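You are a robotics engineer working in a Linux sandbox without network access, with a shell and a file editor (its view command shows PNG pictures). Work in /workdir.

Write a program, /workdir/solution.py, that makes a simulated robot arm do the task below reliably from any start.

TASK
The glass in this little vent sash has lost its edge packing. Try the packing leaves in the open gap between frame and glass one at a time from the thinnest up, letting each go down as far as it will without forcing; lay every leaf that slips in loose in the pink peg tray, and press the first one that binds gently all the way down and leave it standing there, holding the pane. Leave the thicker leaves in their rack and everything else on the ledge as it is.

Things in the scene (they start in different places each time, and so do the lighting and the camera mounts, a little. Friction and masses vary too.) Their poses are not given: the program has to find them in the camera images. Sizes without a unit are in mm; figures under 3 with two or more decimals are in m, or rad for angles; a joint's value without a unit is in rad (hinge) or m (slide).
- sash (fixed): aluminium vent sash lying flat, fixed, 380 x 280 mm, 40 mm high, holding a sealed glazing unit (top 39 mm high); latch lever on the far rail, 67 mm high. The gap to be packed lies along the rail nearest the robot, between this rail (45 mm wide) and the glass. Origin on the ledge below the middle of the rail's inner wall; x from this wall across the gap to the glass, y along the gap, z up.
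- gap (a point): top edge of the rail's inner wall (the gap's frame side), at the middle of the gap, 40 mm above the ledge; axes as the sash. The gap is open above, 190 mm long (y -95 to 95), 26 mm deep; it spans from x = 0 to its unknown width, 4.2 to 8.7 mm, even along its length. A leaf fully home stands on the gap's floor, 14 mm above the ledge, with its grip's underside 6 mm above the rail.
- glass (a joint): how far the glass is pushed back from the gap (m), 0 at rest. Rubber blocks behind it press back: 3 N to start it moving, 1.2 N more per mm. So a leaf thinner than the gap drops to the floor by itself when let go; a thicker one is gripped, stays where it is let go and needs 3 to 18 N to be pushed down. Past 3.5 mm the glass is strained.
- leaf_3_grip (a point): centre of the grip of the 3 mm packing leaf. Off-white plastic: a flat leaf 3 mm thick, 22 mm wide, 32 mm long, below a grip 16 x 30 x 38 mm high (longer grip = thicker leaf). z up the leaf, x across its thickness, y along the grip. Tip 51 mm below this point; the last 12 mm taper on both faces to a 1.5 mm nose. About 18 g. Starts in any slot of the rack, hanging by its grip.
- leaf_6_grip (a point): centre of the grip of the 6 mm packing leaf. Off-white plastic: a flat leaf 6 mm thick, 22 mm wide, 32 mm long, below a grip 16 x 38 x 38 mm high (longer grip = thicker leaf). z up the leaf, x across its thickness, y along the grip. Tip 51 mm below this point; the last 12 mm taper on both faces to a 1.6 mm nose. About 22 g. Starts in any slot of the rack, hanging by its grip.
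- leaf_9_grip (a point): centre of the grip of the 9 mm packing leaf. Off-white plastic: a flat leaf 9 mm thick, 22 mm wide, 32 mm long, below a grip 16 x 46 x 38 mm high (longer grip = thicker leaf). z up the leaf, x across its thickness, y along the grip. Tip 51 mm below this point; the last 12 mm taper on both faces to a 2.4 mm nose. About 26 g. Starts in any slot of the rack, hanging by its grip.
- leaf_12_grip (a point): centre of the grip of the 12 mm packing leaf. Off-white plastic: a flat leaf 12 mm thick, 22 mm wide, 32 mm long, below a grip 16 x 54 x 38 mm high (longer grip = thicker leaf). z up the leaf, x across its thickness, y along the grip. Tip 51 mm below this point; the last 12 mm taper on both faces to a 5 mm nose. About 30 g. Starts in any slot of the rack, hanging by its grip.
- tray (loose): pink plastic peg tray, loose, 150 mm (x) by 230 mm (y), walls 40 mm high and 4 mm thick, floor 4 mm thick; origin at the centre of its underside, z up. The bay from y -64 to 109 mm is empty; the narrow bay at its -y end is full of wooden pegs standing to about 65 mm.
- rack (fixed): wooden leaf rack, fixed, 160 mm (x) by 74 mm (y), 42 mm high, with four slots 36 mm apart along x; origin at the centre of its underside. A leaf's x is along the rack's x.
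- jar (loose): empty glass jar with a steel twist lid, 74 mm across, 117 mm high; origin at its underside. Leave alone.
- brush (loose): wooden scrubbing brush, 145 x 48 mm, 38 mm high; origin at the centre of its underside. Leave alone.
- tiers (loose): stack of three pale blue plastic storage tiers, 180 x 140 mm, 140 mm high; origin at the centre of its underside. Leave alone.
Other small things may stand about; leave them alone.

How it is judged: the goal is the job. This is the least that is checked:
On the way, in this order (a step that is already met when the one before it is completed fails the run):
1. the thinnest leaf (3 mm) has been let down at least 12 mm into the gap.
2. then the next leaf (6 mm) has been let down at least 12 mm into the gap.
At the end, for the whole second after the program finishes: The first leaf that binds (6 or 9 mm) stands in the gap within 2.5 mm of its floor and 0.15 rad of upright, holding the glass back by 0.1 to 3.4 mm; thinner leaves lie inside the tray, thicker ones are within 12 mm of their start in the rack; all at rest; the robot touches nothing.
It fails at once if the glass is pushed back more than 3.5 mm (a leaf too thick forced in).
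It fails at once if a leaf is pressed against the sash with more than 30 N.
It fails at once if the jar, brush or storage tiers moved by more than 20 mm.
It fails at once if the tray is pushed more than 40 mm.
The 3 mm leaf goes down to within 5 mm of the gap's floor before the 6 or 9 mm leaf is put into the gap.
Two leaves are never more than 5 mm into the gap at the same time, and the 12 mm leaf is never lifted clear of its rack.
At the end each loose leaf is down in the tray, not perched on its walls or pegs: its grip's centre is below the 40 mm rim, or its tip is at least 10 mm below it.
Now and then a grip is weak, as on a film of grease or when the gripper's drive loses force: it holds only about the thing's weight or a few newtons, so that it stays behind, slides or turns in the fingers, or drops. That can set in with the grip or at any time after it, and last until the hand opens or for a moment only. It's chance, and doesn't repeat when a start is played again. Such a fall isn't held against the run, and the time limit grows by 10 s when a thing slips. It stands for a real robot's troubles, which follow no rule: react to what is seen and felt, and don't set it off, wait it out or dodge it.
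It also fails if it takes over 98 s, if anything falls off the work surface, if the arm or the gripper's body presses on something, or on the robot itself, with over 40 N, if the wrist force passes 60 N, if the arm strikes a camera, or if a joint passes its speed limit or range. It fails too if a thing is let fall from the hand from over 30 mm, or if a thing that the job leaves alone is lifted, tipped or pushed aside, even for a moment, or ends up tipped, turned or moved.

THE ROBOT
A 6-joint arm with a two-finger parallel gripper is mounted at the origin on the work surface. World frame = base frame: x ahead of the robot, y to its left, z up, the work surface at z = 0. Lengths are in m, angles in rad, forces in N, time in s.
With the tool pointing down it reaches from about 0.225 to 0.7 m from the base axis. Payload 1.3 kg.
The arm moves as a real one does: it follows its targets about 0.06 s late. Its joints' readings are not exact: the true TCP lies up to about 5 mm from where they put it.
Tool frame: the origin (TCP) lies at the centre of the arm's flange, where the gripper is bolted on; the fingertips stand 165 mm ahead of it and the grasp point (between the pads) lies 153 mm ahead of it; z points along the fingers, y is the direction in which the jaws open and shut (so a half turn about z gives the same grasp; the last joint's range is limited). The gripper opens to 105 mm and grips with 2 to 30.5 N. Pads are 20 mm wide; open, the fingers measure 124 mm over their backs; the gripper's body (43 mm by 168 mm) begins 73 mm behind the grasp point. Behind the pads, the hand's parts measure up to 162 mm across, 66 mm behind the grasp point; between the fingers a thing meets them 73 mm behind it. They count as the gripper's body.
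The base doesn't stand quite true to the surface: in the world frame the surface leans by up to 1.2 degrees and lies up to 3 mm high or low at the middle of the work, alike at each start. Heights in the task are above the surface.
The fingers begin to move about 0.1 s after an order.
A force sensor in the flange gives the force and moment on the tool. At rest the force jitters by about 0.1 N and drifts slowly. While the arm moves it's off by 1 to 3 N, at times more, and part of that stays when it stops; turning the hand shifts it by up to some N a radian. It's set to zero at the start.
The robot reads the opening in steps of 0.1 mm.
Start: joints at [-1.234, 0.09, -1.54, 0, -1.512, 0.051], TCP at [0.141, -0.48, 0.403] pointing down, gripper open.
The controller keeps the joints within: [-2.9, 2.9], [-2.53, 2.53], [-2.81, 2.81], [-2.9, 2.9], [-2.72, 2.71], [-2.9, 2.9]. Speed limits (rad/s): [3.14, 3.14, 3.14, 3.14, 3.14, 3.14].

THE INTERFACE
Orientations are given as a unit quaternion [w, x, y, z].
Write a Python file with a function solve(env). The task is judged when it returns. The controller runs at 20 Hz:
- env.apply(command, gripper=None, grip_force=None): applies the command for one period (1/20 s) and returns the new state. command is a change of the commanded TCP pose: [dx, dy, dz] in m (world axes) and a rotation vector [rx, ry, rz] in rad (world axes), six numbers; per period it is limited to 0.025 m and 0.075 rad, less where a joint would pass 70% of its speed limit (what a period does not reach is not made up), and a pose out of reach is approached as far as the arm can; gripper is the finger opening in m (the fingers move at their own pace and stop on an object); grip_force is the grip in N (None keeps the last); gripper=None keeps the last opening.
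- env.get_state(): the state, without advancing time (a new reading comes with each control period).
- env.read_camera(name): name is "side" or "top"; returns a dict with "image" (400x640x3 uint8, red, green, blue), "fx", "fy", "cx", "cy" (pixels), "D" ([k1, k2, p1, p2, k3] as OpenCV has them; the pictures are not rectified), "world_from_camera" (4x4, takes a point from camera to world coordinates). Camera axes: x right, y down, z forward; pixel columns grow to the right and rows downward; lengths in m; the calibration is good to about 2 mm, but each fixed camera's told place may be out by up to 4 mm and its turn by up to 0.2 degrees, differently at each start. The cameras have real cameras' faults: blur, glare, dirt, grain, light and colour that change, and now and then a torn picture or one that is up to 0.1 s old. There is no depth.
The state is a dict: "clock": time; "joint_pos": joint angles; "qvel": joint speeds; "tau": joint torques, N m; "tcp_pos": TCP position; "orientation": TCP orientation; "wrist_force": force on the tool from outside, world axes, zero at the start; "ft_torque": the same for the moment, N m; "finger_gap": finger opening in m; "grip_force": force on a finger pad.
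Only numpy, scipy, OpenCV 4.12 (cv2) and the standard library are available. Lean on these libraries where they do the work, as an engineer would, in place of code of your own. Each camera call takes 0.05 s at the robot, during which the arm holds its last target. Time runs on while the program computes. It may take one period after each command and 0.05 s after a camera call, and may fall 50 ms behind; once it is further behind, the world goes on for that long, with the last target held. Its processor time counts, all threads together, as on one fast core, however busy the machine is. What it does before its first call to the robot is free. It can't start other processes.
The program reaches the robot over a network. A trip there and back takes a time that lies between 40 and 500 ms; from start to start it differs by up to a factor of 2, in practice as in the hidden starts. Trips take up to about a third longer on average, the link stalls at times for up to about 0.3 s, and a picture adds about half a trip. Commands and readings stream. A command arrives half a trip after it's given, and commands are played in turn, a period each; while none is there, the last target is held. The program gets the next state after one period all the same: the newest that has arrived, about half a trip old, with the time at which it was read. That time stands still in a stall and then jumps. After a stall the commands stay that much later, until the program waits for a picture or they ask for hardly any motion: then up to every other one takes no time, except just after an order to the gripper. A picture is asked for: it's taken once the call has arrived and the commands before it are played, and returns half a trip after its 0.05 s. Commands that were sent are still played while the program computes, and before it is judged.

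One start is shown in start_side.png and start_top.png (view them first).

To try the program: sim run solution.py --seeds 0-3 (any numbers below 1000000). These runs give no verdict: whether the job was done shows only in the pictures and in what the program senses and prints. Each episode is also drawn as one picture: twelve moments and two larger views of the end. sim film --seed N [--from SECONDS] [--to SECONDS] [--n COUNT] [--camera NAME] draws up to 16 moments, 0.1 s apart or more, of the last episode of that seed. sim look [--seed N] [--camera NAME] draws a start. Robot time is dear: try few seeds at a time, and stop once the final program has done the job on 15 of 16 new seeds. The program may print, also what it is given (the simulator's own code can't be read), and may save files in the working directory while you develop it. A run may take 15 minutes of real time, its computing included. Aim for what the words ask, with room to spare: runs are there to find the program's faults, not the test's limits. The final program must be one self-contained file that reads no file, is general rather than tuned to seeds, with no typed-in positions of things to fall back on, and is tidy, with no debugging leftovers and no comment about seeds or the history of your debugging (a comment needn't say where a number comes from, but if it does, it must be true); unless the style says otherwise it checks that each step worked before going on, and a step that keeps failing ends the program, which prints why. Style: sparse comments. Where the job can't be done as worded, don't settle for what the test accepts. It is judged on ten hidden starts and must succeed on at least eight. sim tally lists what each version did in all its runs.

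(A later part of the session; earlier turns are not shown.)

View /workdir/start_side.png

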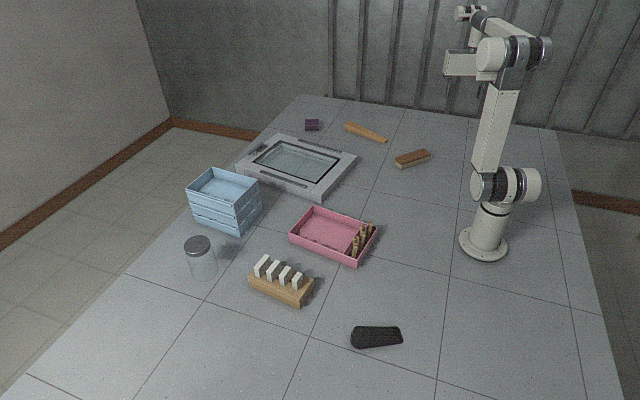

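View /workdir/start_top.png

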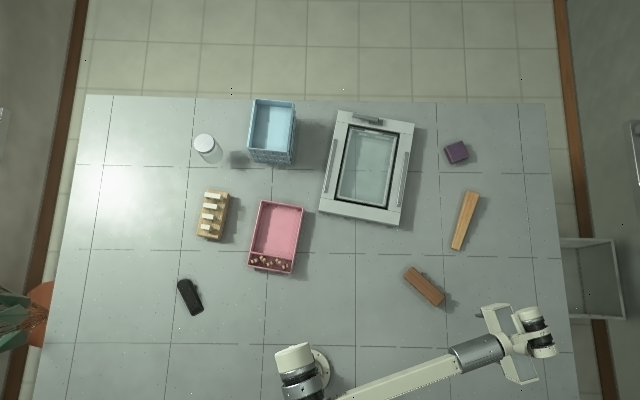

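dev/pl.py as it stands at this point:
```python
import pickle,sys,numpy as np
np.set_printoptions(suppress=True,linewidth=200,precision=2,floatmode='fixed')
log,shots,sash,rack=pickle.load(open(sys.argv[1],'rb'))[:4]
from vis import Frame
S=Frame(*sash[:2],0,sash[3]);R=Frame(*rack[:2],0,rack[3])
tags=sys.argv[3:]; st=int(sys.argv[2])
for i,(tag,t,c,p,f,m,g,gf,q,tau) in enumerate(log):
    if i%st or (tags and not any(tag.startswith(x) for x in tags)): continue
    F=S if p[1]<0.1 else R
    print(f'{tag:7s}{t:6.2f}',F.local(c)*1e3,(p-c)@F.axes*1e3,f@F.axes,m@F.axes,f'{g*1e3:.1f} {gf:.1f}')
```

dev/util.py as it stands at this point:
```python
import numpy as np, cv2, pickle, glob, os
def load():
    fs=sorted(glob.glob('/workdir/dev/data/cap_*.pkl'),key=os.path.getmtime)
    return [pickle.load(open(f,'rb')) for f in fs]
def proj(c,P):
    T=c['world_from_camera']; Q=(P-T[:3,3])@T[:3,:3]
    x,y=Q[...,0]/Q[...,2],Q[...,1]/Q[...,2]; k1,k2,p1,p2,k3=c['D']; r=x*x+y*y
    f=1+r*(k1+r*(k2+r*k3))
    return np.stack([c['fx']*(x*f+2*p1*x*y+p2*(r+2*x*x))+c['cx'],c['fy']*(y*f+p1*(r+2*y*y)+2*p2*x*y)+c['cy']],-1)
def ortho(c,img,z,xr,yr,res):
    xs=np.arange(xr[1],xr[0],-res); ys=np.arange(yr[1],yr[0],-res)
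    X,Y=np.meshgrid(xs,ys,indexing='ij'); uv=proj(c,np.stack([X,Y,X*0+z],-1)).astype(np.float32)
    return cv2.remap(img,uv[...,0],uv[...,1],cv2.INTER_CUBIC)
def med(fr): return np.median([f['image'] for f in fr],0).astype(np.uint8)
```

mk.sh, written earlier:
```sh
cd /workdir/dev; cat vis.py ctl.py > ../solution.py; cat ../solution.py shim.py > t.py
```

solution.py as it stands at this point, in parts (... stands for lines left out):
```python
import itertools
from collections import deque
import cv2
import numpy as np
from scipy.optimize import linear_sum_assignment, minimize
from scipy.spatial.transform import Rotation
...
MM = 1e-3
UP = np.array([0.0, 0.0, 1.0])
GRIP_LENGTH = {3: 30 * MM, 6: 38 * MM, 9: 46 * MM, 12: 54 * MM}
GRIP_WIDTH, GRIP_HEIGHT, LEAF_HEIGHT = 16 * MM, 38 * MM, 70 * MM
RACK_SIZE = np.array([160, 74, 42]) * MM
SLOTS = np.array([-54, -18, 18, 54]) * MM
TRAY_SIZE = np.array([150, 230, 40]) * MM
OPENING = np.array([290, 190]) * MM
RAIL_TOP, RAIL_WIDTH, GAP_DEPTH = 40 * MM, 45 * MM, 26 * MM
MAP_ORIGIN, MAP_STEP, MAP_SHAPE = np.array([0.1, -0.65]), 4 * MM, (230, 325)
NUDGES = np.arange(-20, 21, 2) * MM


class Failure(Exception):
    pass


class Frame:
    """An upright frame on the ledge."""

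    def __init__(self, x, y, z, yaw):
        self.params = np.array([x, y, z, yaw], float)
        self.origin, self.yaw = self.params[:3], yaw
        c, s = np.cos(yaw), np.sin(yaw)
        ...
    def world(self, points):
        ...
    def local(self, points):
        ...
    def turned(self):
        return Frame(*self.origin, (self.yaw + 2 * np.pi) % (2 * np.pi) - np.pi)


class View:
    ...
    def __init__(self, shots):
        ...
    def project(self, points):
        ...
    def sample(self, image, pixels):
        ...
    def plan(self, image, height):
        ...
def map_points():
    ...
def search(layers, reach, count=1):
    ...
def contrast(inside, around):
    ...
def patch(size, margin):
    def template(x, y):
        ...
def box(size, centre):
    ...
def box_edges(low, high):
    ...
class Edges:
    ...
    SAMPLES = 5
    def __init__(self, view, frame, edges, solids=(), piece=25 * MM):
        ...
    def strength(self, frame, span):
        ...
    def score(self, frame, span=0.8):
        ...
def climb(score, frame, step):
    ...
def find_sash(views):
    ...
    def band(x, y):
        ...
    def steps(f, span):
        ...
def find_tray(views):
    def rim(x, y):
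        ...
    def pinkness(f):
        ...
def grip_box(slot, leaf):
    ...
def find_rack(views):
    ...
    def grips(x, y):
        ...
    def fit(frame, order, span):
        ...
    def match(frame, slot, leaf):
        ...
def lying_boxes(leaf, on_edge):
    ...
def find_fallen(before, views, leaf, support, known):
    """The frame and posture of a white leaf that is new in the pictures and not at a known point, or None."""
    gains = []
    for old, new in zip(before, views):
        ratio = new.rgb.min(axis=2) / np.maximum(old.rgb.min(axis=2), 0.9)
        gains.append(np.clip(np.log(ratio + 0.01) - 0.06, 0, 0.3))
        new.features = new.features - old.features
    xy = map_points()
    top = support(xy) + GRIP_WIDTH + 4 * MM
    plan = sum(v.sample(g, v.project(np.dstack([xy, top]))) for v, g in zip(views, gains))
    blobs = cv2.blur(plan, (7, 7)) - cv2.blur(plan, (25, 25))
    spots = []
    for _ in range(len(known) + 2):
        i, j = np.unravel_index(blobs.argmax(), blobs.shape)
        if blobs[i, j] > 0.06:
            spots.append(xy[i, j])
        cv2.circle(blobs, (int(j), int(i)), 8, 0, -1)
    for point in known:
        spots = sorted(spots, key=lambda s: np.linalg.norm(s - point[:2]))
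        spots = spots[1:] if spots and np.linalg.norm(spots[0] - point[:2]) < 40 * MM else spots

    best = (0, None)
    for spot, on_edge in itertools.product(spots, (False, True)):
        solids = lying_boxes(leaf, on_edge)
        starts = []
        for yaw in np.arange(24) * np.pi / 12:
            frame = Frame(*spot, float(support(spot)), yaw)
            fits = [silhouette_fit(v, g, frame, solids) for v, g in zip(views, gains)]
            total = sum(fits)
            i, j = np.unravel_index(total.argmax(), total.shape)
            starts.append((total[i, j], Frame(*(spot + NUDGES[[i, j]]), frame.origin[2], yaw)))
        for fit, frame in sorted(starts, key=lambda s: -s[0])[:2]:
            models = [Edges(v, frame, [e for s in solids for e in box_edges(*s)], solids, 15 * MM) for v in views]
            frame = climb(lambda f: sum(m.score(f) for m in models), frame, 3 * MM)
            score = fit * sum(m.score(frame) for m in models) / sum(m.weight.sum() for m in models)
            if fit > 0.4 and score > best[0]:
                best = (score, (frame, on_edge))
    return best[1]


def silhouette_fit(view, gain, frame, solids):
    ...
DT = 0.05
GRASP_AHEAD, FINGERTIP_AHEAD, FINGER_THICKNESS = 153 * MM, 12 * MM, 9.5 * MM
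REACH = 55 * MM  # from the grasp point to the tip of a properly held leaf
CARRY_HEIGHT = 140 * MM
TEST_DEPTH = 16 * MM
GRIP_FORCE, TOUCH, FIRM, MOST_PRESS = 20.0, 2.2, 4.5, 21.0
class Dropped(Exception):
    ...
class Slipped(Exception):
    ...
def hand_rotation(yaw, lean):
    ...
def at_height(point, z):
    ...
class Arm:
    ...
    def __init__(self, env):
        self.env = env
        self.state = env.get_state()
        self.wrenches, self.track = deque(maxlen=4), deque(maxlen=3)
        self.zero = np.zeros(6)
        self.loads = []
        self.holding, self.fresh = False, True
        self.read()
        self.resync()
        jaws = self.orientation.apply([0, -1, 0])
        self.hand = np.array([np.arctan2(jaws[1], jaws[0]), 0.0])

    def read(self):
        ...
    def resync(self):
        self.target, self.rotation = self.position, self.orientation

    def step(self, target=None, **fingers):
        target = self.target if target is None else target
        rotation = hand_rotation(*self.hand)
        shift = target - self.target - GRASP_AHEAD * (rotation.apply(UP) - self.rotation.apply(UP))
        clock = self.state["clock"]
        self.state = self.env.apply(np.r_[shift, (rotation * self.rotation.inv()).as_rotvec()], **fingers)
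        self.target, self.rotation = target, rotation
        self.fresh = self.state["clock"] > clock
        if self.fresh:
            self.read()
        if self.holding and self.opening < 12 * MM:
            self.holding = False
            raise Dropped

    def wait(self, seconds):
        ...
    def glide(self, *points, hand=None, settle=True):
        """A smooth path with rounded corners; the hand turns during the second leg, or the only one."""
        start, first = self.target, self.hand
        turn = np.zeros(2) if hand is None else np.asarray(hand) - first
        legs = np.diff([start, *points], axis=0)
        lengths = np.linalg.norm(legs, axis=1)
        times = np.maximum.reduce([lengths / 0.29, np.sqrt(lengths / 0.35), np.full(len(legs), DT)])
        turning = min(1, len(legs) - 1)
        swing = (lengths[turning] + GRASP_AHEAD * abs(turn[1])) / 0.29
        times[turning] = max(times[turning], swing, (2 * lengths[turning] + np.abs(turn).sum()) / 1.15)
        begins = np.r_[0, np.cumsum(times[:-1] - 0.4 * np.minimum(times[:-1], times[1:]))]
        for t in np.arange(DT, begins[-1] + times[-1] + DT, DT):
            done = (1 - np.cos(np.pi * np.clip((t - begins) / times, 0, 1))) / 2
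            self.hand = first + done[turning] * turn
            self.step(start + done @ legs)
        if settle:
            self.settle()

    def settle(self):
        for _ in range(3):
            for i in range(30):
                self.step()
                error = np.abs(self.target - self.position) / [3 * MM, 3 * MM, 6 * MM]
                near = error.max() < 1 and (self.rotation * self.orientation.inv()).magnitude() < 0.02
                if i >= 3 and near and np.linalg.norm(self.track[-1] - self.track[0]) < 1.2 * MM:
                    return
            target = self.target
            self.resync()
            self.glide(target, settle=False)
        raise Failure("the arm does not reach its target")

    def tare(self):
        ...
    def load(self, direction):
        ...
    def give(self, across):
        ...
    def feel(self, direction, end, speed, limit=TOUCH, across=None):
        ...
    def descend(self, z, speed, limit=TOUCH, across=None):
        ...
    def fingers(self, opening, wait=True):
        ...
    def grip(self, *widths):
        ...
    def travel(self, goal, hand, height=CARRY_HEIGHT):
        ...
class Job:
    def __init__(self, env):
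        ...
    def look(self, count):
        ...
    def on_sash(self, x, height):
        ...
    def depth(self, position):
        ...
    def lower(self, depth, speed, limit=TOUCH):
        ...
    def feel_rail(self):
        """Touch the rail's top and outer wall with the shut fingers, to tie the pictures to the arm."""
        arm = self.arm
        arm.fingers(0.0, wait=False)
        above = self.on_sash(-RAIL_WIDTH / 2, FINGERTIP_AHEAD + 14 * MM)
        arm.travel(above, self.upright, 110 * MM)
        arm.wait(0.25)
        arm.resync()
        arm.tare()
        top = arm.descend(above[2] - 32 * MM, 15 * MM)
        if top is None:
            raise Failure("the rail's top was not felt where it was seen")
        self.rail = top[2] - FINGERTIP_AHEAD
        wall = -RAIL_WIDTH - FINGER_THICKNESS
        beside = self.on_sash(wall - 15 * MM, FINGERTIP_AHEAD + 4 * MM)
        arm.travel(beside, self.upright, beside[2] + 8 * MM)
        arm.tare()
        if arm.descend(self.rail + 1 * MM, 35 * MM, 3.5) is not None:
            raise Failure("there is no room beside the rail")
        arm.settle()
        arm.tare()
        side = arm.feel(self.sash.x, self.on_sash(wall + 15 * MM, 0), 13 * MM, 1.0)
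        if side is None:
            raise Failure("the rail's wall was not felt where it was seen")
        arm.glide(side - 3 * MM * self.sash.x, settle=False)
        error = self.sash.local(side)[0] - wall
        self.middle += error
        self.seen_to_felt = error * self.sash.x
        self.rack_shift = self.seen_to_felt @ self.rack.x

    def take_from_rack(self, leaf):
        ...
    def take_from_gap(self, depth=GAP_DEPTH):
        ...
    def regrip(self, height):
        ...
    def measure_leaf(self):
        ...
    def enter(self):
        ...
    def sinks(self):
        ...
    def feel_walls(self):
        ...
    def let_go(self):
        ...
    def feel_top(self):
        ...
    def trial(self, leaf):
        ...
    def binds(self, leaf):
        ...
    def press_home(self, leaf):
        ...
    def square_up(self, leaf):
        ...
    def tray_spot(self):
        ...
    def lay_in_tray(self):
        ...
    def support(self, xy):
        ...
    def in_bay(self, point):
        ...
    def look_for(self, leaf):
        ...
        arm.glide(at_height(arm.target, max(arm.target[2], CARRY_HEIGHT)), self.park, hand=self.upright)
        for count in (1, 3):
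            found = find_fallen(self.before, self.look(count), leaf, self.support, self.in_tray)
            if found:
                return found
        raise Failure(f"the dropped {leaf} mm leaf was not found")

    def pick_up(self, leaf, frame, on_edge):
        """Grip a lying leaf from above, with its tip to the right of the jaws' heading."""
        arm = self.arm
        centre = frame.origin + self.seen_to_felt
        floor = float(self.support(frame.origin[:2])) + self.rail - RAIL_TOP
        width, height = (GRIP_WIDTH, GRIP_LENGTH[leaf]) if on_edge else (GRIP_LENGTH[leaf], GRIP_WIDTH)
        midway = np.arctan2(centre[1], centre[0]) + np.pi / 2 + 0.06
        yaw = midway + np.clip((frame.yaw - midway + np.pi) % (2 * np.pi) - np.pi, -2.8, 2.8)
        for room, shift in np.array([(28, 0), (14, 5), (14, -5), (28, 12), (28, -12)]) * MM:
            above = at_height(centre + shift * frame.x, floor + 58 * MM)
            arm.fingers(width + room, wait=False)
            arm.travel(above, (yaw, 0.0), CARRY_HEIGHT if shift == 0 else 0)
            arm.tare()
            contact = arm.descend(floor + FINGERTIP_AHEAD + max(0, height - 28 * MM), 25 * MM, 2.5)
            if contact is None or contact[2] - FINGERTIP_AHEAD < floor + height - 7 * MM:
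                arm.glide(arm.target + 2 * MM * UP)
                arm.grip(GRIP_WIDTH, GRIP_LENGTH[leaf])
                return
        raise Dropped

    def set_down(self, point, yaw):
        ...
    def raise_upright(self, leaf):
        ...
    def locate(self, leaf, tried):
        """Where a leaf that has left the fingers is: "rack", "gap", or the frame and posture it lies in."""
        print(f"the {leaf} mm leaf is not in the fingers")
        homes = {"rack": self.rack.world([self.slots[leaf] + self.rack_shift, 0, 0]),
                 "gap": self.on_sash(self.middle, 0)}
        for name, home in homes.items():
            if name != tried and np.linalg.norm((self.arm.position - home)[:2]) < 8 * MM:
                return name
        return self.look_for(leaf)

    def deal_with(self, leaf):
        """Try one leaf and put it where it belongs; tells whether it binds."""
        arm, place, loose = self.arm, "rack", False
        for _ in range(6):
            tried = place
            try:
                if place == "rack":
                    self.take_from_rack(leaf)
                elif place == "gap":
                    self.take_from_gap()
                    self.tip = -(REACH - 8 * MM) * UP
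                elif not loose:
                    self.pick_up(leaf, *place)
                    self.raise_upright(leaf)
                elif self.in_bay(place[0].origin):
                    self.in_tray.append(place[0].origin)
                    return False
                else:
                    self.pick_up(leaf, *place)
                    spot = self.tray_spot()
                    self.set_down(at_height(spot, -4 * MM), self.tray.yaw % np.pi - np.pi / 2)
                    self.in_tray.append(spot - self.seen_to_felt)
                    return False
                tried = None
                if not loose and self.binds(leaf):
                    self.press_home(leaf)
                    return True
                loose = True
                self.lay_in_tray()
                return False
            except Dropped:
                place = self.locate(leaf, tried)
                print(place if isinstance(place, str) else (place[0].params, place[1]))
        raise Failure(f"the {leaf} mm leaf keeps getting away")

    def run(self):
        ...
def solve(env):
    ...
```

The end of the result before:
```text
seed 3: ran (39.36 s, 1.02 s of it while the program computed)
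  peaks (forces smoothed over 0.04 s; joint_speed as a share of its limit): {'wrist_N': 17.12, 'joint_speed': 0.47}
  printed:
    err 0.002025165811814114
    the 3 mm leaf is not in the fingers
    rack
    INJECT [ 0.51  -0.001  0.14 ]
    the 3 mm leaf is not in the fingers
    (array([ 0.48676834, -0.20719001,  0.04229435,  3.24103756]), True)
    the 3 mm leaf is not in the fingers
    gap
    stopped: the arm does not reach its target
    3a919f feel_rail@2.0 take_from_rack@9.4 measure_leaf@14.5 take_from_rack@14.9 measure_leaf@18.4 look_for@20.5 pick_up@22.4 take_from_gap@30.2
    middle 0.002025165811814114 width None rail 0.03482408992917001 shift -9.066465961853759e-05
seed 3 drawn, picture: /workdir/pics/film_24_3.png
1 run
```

```bash
cd /workdir; sim film --seed 3 --from 19 --to 36 --n 16; cd dev; python3 pl.py data/run_3a919f.pkl 4 pick_up take_from_gap | head -70
cat > shot.py <<'E'
from util import *; import sys
log,shots,sash,rack=pickle.load(open(f'data/run_{sys.argv[1]}.pkl','rb'))
P=np.array([float(x) for x in sys.argv[2:5]]); r=[]
for n,c in shots[6:10]:
    u=proj(c,P).astype(int); r.append(cv2.resize(c['image'][u[1]-45:u[1]+45,u[0]-45:u[0]+45,::-1],None,fx=5,fy=5,interpolation=cv2.INTER_CUBIC))
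cv2.imwrite('/tmp/a.png',np.hstack(r))
E
python3 shot.py 3a919f .487 -.207 .05
```

View /tmp/a.png

```text
picture: /workdir/pics/part_0_3.png
pick_up 22.47 [-175.17 -131.90  220.00] [-0.10 -0.08  0.04] [-0.25 -0.14 -0.26] [ 0.01  0.01 -0.02] 0.4 0.0
pick_up 22.69 [-173.92 -131.01  219.44] [-1.13 -0.78  0.60] [-0.44 -0.32  0.34] [ 0.00  0.01 -0.00] 16.2 0.0
pick_up 22.89 [-169.28 -127.73  217.38] [-2.68 -2.02  2.67] [-1.10 -0.21  0.00] [-0.00  0.02 -0.01] 43.1 0.0
pick_up 23.08 [-161.39 -122.15  213.88] [-4.35 -4.10  6.16] [-1.24  0.18 -0.40] [-0.00  0.01 -0.01] 44.0 0.0
pick_up 23.28 [-150.56 -114.49  209.08] [-6.12 -6.51  9.81] [-0.24 -0.34 -0.10] [ 0.00  0.02 -0.00] 44.0 0.0
pick_up 23.48 [-137.21 -105.05  203.15] [-7.54 -7.69 10.67] [-0.84  0.84 -0.40] [0.01 0.03 0.01] 44.0 0.0
pick_up 23.69 [-121.85  -94.19  196.33] [-8.00 -8.12 10.96] [-2.10 -0.52  0.23] [ 0.01  0.03 -0.01] 44.0 0.0
pick_up 23.87 [-105.07  -82.32  188.88] [-11.11  -9.85  11.61] [-0.54  1.40  0.31] [ 0.01  0.02 -0.01] 44.0 0.0
pick_up 24.07 [-87.52 -69.91 181.09] [-12.11  -8.71   9.36] [-1.15  1.17 -1.41] [0.02 0.05 0.00] 44.0 0.0
pick_up 24.28 [-69.88 -57.43 173.26] [-11.48  -8.10   8.78] [-1.71  0.28 -0.11] [ 0.00  0.04 -0.00] 44.0 0.0
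pick_up 24.48 [-52.82 -45.36 165.69] [-10.93  -7.82   8.64] [-3.47 -0.35  0.57] [-0.00  0.04 -0.01] 44.0 0.0
pick_up 24.68 [-37.00 -34.18 158.66] [-9.98 -7.26  8.31] [-1.64 -2.19  0.77] [-0.01  0.06  0.01] 44.0 0.0
pick_up 24.87 [-23.04 -24.30 152.47] [-9.85 -7.22  8.32] [-2.36 -1.15  0.60] [-0.00  0.05 -0.01] 44.0 0.0
pick_up 25.09 [-11.46 -16.12 147.33] [-6.48 -4.92  6.88] [-2.36 -1.06 -0.21] [-0.02  0.05 -0.00] 44.0 0.0
pick_up 25.27 [ -2.72  -9.94 143.45] [-5.81 -4.43  6.61] [-2.08 -1.58 -0.35] [-0.03  0.05  0.00] 44.0 0.0
pick_up 25.48 [  2.84  -6.00 140.98] [-2.90 -2.38  5.33] [-2.46 -2.46  0.26] [-0.02  0.04  0.01] 44.0 0.0
pick_up 25.68 [  5.02  -4.46 128.40] [-0.65 -0.92 15.81] [-2.40 -2.36  0.78] [-0.03  0.04  0.02] 44.0 0.0
pick_up 25.89 [ 5.05 -4.44 94.61] [ 3.49 -1.42 24.25] [-2.43 -1.49  0.82] [-0.03  0.04  0.00] 44.0 0.0
pick_up 26.08 [ 5.05 -4.44 92.82] [ 0.89 -0.28  1.05] [-2.89 -1.00 -1.22] [-0.03  0.06  0.00] 44.0 0.0
pick_up 26.27 [ 5.05 -4.44 92.82] [ 1.15 -0.39  1.08] [-2.27 -1.02  0.10] [-0.01  0.04  0.03] 44.0 0.0
pick_up 26.48 [ 5.05 -4.44 92.82] [ 0.84 -0.26  0.70] [-2.27 -1.17  0.12] [-0.01  0.04  0.00] 44.0 0.0
pick_up 26.68 [ 5.05 -4.44 92.82] [ 0.48 -0.11  0.31] [-2.00 -1.40  0.05] [-0.02  0.03 -0.00] 44.0 0.0
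pick_up 26.88 [ 5.05 -4.44 92.82] [ 0.39 -0.07  0.23] [-1.91 -1.47 -0.03] [-0.03  0.05  0.02] 44.0 0.0
pick_up 27.07 [ 5.05 -4.44 92.82] [ 0.36 -0.07  0.19] [-2.25 -1.64  0.02] [-0.03  0.03  0.00] 44.0 0.0
pick_up 27.28 [ 5.05 -4.44 92.82] [ 0.36 -0.06  0.19] [-2.12 -1.58 -0.12] [-0.02  0.03  0.01] 44.0 0.0
pick_up 27.48 [ 5.05 -4.44 92.82] [ 0.35 -0.06  0.19] [-2.00 -1.69  0.13] [-0.03  0.04 -0.00] 44.0 0.0
pick_up 27.69 [ 5.05 -4.44 92.82] [ 0.28 -0.03  0.10] [-0.17 -0.09  0.26] [-0.00 -0.01  0.01] 44.0 0.0
pick_up 27.88 [ 5.05 -4.44 87.82] [0.11 0.05 3.49] [-0.03  0.12  0.72] [ 0.01 -0.01 -0.00] 44.0 0.0
pick_up 28.09 [ 5.05 -4.44 82.82] [-0.19  0.16  2.61] [-0.55  0.27  0.36] [0.00 0.01 0.00] 44.0 0.0
pick_up 28.29 [ 5.05 -4.44 77.82] [-0.06  0.11  2.76] [-0.20  0.27  0.75] [ 0.00 -0.01  0.01] 44.0 0.0
pick_up 28.48 [ 5.05 -4.44 72.82] [-0.03  0.10  3.00] [-0.45  0.80  0.61] [0.00 0.01 0.01] 44.0 0.0
pick_up 28.68 [ 5.05 -4.44 67.82] [-0.01  0.08  3.03] [-0.50  0.78  0.64] [0.02 0.00 0.00] 44.0 0.0
pick_up 28.89 [ 5.05 -4.44 62.82] [0.00 0.09 2.82] [-0.13  0.63  0.29] [ 0.01 -0.00  0.01] 44.0 0.0
pick_up 29.07 [ 5.05 -4.44 57.82] [0.00 0.07 3.28] [-1.10  0.45  1.75] [ 0.06 -0.02  0.02] 44.0 1.0
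pick_up 29.28 [ 5.53 -4.47 61.33] [ 2.64 -0.38 -1.61] [ 1.60  4.97 10.76] [ 0.90 -0.70  0.11] 44.0 5.1
pick_up 29.48 [ 5.53 -4.47 63.33] [ 0.31  0.16 -2.67] [0.37 0.39 6.24] [-0.01 -0.23  0.01] 44.0 2.8
pick_up 29.68 [ 5.53 -4.47 63.33] [ 0.07  0.18 -2.65] [ 0.14 -0.67  0.21] [-0.10 -0.00 -0.03] 44.0 2.9
pick_up 29.88 [ 5.53 -4.47 63.33] [ 0.31  0.07 -2.35] [ 0.78 -0.61  3.70] [-0.12  0.03 -0.09] 26.9 22.6
pick_up 30.08 [ 5.53 -4.47 63.33] [-0.31 -0.68 -1.53] [-1.12 -0.07 -6.48] [-0.05  0.25 -0.01] 47.2 0.0
take_from_gap 30.28 [ 5.53 -4.47 63.33] [-0.75 -0.40 -1.98] [-0.92 -0.55 -5.47] [-0.05  0.24 -0.02] 53.9 0.0
take_from_gap 30.49 [ 5.53 -4.47 88.03] [ -3.14   0.62 -24.15] [-1.03 -0.52 -8.00] [-0.06  0.23 -0.00] 58.5 0.0
take_from_gap 30.68 [ 5.49 -4.41 98.82] [-1.87  0.07 -5.38] [-0.63 -0.26 -5.66] [-0.06  0.24 -0.00] 59.9 0.0
take_from_gap 30.86 [ 5.35 -4.24 98.82] [-0.72 -0.52 -0.71] [-0.82  0.00 -5.67] [-0.04  0.23  0.00] 60.0 0.0
take_from_gap 31.08 [ 5.14 -3.97 98.82] [-0.53 -0.78 -0.73] [-0.58 -0.27 -6.23] [-0.04  0.25 -0.01] 60.0 0.0
take_from_gap 31.27 [ 4.86 -3.61 98.82] [-0.26 -1.13 -0.75] [-1.67  0.62 -6.40] [-0.04  0.25 -0.00] 60.0 0.0
take_from_gap 31.48 [ 4.52 -3.18 98.82] [ 0.25 -1.63  0.01] [-1.34  0.82 -6.98] [-0.04  0.23 -0.01] 60.0 0.0
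take_from_gap 31.68 [ 4.15 -2.71 98.82] [ 0.75 -1.94  0.70] [-0.91  1.64 -6.27] [-0.02  0.24 -0.02] 60.0 0.0
take_from_gap 31.88 [ 3.76 -2.21 98.82] [ 0.63 -1.88  0.65] [-1.24  1.39 -7.13] [-0.03  0.27 -0.02] 60.0 0.0
take_from_gap 32.09 [ 3.37 -1.71 98.82] [ 0.52 -1.83  0.65] [-1.05  0.54 -6.86] [-0.00  0.25 -0.05] 60.0 0.0
take_from_gap 32.28 [ 3.00 -1.24 98.82] [ 0.44 -1.79  0.66] [ 0.16  1.63 -5.88] [-0.02  0.24 -0.03] 60.0 0.0
take_from_gap 32.48 [ 2.67 -0.82 98.82] [ 0.39 -1.72  0.64] [-0.30  0.22 -6.60] [-0.02  0.23 -0.02] 60.0 0.0
take_from_gap 32.68 [ 2.39 -0.47 98.82] [ 0.37 -1.68  0.66] [ 1.88  0.93 -4.96] [-0.01  0.23 -0.03] 60.0 0.0
take_from_gap 32.88 [ 2.19 -0.21 98.82] [ 0.34 -1.63  0.66] [ 0.23  1.07 -6.20] [-0.01  0.22 -0.02] 60.0 0.0
take_from_gap 33.07 [ 2.06 -0.05 98.82] [ 0.29 -1.57  0.65] [ 0.87  1.05 -5.58] [-0.03  0.22 -0.03] 60.0 0.0
take_from_gap 33.27 [ 2.03 -0.00 98.82] [ 0.24 -1.48  0.66] [ 1.09  0.94 -5.66] [-0.02  0.20 -0.02] 60.0 0.0
take_from_gap 33.48 [ 2.03 -0.00 98.82] [ 0.08 -0.80  0.18] [ 0.31  0.54 -6.27] [-0.01  0.22 -0.02] 60.0 0.0
take_from_gap 33.68 [ 2.03 -0.00 98.82] [ 0.02 -0.35 -0.04] [ 0.69  0.94 -6.42] [-0.03  0.22 -0.02] 60.0 0.0
take_from_gap 33.88 [ 2.03 -0.00 98.82] [ 0.01 -0.21 -0.10] [ 0.64  1.00 -6.52] [-0.00  0.21 -0.03] 60.0 0.0
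take_from_gap 34.08 [ 2.03 -0.00 98.82] [ 0.01 -0.20 -0.12] [ 0.79  0.64 -6.36] [-0.02  0.22 -0.01] 60.0 0.0
take_from_gap 34.28 [ 2.03 -0.00 98.82] [-0.00 -0.19 -0.15] [ 0.74  0.96 -6.32] [-0.02  0.21 -0.02] 60.0 0.0
take_from_gap 34.48 [ 2.03 -0.00 98.82] [ 0.00 -0.20 -0.15] [ 0.86  0.96 -6.28] [-0.04  0.22 -0.01] 60.0 0.0
take_from_gap 34.68 [ 2.03 -0.00 98.82] [ 0.00 -0.20 -0.14] [ 0.57  1.00 -6.05] [-0.02  0.20 -0.03] 60.0 0.0
take_from_gap 34.88 [ 2.03 -0.00 98.82] [-0.01 -0.19 -0.15] [ 0.67  0.99 -6.38] [-0.02  0.23 -0.01] 60.0 0.0
take_from_gap 35.08 [ 2.03 -0.00 98.82] [ 0.08 -0.00 -0.14] [ 0.48  1.00 -6.06] [-0.02  0.21 -0.01] 60.0 0.0
take_from_gap 35.27 [ 2.03 -0.00 98.82] [ 0.09 -0.01 -0.14] [ 1.03  1.00 -5.82] [-0.02  0.23 -0.01] 60.0 0.0
take_from_gap 35.48 [ 2.03 -0.00 98.82] [ 0.09 -0.01 -0.09] [ 0.82  0.89 -5.93] [-0.02  0.22 -0.02] 60.0 0.0
take_from_gap 35.66 [ 2.03 -0.00 98.82] [ 0.17 -0.03  0.20] [ 1.03  0.76 -5.92] [-0.03  0.21  0.00] 60.0 0.0
take_from_gap 35.88 [ 2.03 -0.00 98.82] [ 0.17 -0.04  0.22] [ 1.11  0.70 -6.01] [-0.02  0.22  0.00] 60.0 0.0
take_from_gap 36.08 [ 2.03 -0.00 98.82] [ 0.16 -0.04  0.20] [ 1.17  0.95 -5.95] [-0.02  0.21 -0.01] 60.0 0.0
take_from_gap 36.28 [ 2.03 -0.00 98.82] [ 0.17 -0.04  0.21] [ 0.81  0.75 -5.88] [-0.02  0.21 -0.00] 60.0 0.0
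Exception ignored on flushing sys.stdout:
BrokenPipeError: [Errno 32] Broken pipe
```

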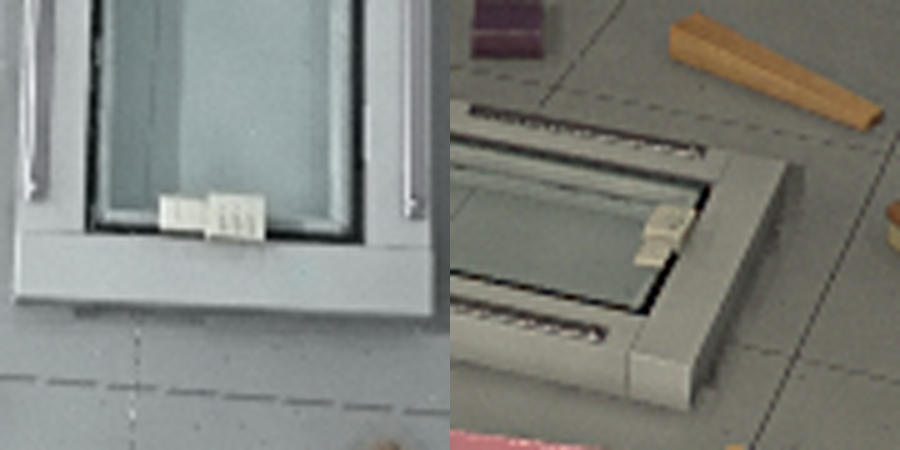

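```bash
cd /workdir/dev; python3 - <<'E'
s=open('ctl.py').read()
def rep(a,b,n=1):
    global s
    assert s.count(a)>=1,a
    s=s.replace(a,b)
rep('''        times[turning] = max(times[turning], swing, (2 * lengths[turning] + np.abs(turn).sum()) / 1.15)
''','''        wrist = (2 * lengths[turning] + np.abs(turn).sum()) / 1.15
        times[turning] = max(times[turning], swing, wrist, np.linalg.norm(turn) / 0.92)
''')
rep('''        self.read()
        self.resync()
        jaws = self.orientation.apply([0, -1, 0])
        self.hand = np.array([np.arctan2(jaws[1], jaws[0]), 0.0])
''','''        self.hand = np.zeros(2)
        self.read()
        self.resync()
''')
rep('''        self.target, self.rotation = self.position, self.orientation
''','''        """Take the measured pose as the commanded one."""
        self.target, self.rotation = self.position, self.orientation
        yaw, lean, _ = (self.orientation * hand_rotation(0, 0).inv()).as_euler("ZXY")
        self.hand = np.array([self.hand[0] + wrap(yaw - self.hand[0]), lean])
''')
rep('''            target = self.target
            self.resync()
            self.glide(target, settle=False)
''','''            target, hand = self.target, self.hand
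            self.resync()
            self.glide(target, hand=hand, settle=False)
''')
rep('''            self.step(start + done @ legs)
''','''            self.step(start + done @ legs)
        self.hand = first if hand is None else np.array(hand)
''')
rep('''        arm.resync()
        arm.tare()
        top =''','''        arm.resync()
        arm.hand = np.array(self.upright)
        arm.tare()
        top =''')
rep("(frame.yaw - midway + np.pi) % (2 * np.pi) - np.pi","wrap(frame.yaw - midway)")
rep("def pick_up(self, leaf, frame, on_edge):","def pick_up(self, leaf, frame):")
rep('''        width, height = (GRIP_WIDTH, GRIP_LENGTH[leaf]) if on_edge else (GRIP_LENGTH[leaf], GRIP_WIDTH)
''','')
rep("arm.fingers(width + room, wait=False)","arm.fingers(GRIP_LENGTH[leaf] + room, wait=False)")
rep("floor + FINGERTIP_AHEAD + max(0, height - 28 * MM), 25","floor + FINGERTIP_AHEAD, 25")
rep("floor + height - 7 * MM","floor + 9 * MM")
rep("self.pick_up(leaf, *place)","self.pick_up(leaf, place)")
rep("place[0].origin","place.origin")
rep("(place[0].params, place[1])","place.params")
rep("or the frame and posture it lies in","or the frame it lies in")
open('ctl.py','w').write(s)
s=open('vis.py').read()
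rep('''class Frame:''','''def wrap(angle):
    return (angle + np.pi) % (2 * np.pi) - np.pi


class Frame:''')
rep("(self.yaw + 2 * np.pi) % (2 * np.pi) - np.pi","wrap(self.yaw + np.pi)")
open('vis.py','w').write(s)
s=open('fall.py').read()
rep("best = (score, (frame, on_edge))","best = (score, frame)")
rep("The frame and posture of","The frame of")
open('fall.py','w').write(s)
E
sh mk.sh; cat ../solution.py - > drops.py <<'E'

import pickle, hashlib
def solve(env):
    raw=[]
    class Rec:
        def __getattr__(s,n): return getattr(env,n)
        def read_camera(s,n): r=env.read_camera(n); raw.append(r); return r
    j=Job(Rec()); a=j.arm; j.rail=0.035
    h=hashlib.md5(raw[0]['world_from_camera'].tobytes()).hexdigest()[:6]; rng=np.random.default_rng(int(h,16))
    j.feel_rail(); out=[]
    for leaf in (3,6,9):
        try: j.take_from_rack(leaf)
        except Dropped: continue
        y=rng.uniform(*{3:(0.2,0.32),6:(-0.05,0.12),9:(0.12,0.25)}[leaf]); st=a.step
        def step(t=None,**k):
            if a.holding and a.position[1]<y+0.07 and a.target[2]>0.135: a.holding=False; k=dict(gripper=0.022)
            st(t,**k)
        a.step=step
        try: a.travel(j.on_sash(0,0.12),j.upright)
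        except Dropped: pass
        a.step=st; a.glide(j.park); j.look(1); out.append((leaf,raw[-2:]))
    pickle.dump((raw[:6],out),open(f'dev/data/drop_{h}.pkl','wb'))
E
cd ..; sim run dev/drops.py --seeds 6-11 | grep -v drawn; cd dev; cat > tf.py <<'E'
import sys; sys.path.insert(0,'..')
from solution import *; import pickle,glob,time,os
tiles=[]
for f in sorted(glob.glob('data/drop_*.pkl'),key=os.path.getmtime):
    raw,out=pickle.load(open(f,'rb')); j=Job.__new__(Job); B=[View(raw[:3]),View(raw[3:])]
    j.sash,j.tray,j.rack=find_sash(B),find_tray(B),find_rack(B)[0]; known=[]
    for leaf,sh in out:
        V=[View([s]) for s in sh]; t=time.process_time(); r=find_fallen(B,V,leaf,j.support,known); t=time.process_time()-t
        print(f[10:16],leaf,None if r is None else r.params.round(3),round(t,2),getattr(find_fallen,'dbg',''))
        row=[]
        for v,s in zip(V,sh):
            S=4; n=27
            if r is None:
                u=v.project(np.array([.5,.1,0])).astype(int); row.append(cv2.resize(s['image'][u[1]-108:u[1]+108,u[0]-108:u[0]+108,::-1],(2*n*S,2*n*S))); continue
            u=v.project(r.world([0,-.015,.01])).astype(int)
            im=cv2.resize(s['image'][u[1]-n:u[1]+n,u[0]-n:u[0]+n,::-1],None,fx=S,fy=S,interpolation=cv2.INTER_CUBIC)
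            for p,c in (([0,0,.016],(0,0,255)),([0,-.051,.008],(255,0,0))):
                cv2.circle(im,tuple(int(x) for x in ((v.project(r.world(p))-u+n+.5)*S).round()),3,c,-1)
            row.append(im)
        tiles.append(np.hstack(row))
        if r is not None: known.append(r.origin)
while len(tiles)%3: tiles.append(tiles[0]*0)
cv2.imwrite('/tmp/a.png',np.vstack([np.hstack(tiles[i:i+3]) for i in range(0,len(tiles),3)]))
E
OMP_NUM_THREADS=1 python3 tf.py
```

View /tmp/a.png

```text
seed 6: ran (37.33 s, 0.71 s of it while the program computed)
  peaks (forces smoothed over 0.04 s; joint_speed as a share of its limit): {'wrist_N': 13.22, 'joint_speed': 0.4}
seed 7: ran (35.93 s, 0.73 s of it while the program computed)
  peaks (forces smoothed over 0.04 s; joint_speed as a share of its limit): {'wrist_N': 13.59, 'joint_speed': 0.43}
seed 8: ran (37.69 s, 0.74 s of it while the program computed)
  peaks (forces smoothed over 0.04 s; joint_speed as a share of its limit): {'wrist_N': 15.73, 'joint_speed': 0.44}
seed 9: ran (25.0 s, 0.78 s of it while the program computed)
  peaks (forces smoothed over 0.04 s; joint_speed as a share of its limit): {'wrist_N': 15.04, 'joint_speed': 0.4}
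seed 10: ran (39.07 s, 0.72 s of it while the program computed)
  peaks (forces smoothed over 0.04 s; joint_speed as a share of its limit): {'wrist_N': 16.75, 'joint_speed': 0.42}
seed 11: ran (41.47 s, 0.7 s of it while the program computed)
  peaks (forces smoothed over 0.04 s; joint_speed as a share of its limit): {'wrist_N': 15.21, 'joint_speed': 0.47}
6 run
06f742 3 [0.461 0.3   0.043 1.521] 0.31 
9b6367 3 [ 5.430e-01  2.190e-01 -1.000e-03  1.608e+00] 0.33 
9b6367 6 [ 0.519 -0.105  0.039  3.004] 0.32 
9b6367 9 [ 0.545  0.215 -0.008  1.709] 0.3 
178686 3 [0.451 0.274 0.04  4.735] 0.32 
178686 6 [ 0.376 -0.509  0.01   3.814] 0.33 
178686 9 [ 4.900e-01 -2.800e-02 -1.000e-03  1.493e+00] 0.34 
1e39bd 3 [0.487 0.198 0.005 4.529] 0.33 
1e39bd 6 [0.46  0.211 0.002 1.224] 0.32 
1e39bd 9 [0.503 0.079 0.006 2.308] 0.34 
51a51e 3 [ 5.310e-01  9.700e-02 -3.000e-03  3.361e+00] 0.34 
51a51e 6 [ 0.52   0.126  0.004 -0.003] 0.31 
51a51e 9 [ 4.580e-01 -4.340e-01  1.000e-03  3.867e+00] 0.34 
a7e042 3 [ 0.542  0.254 -0.024  1.537] 0.33 
a7e042 6 [ 0.547  0.241 -0.033  1.845] 0.35 
a7e042 9 [0.492 0.226 0.004 2.047] 0.46
```

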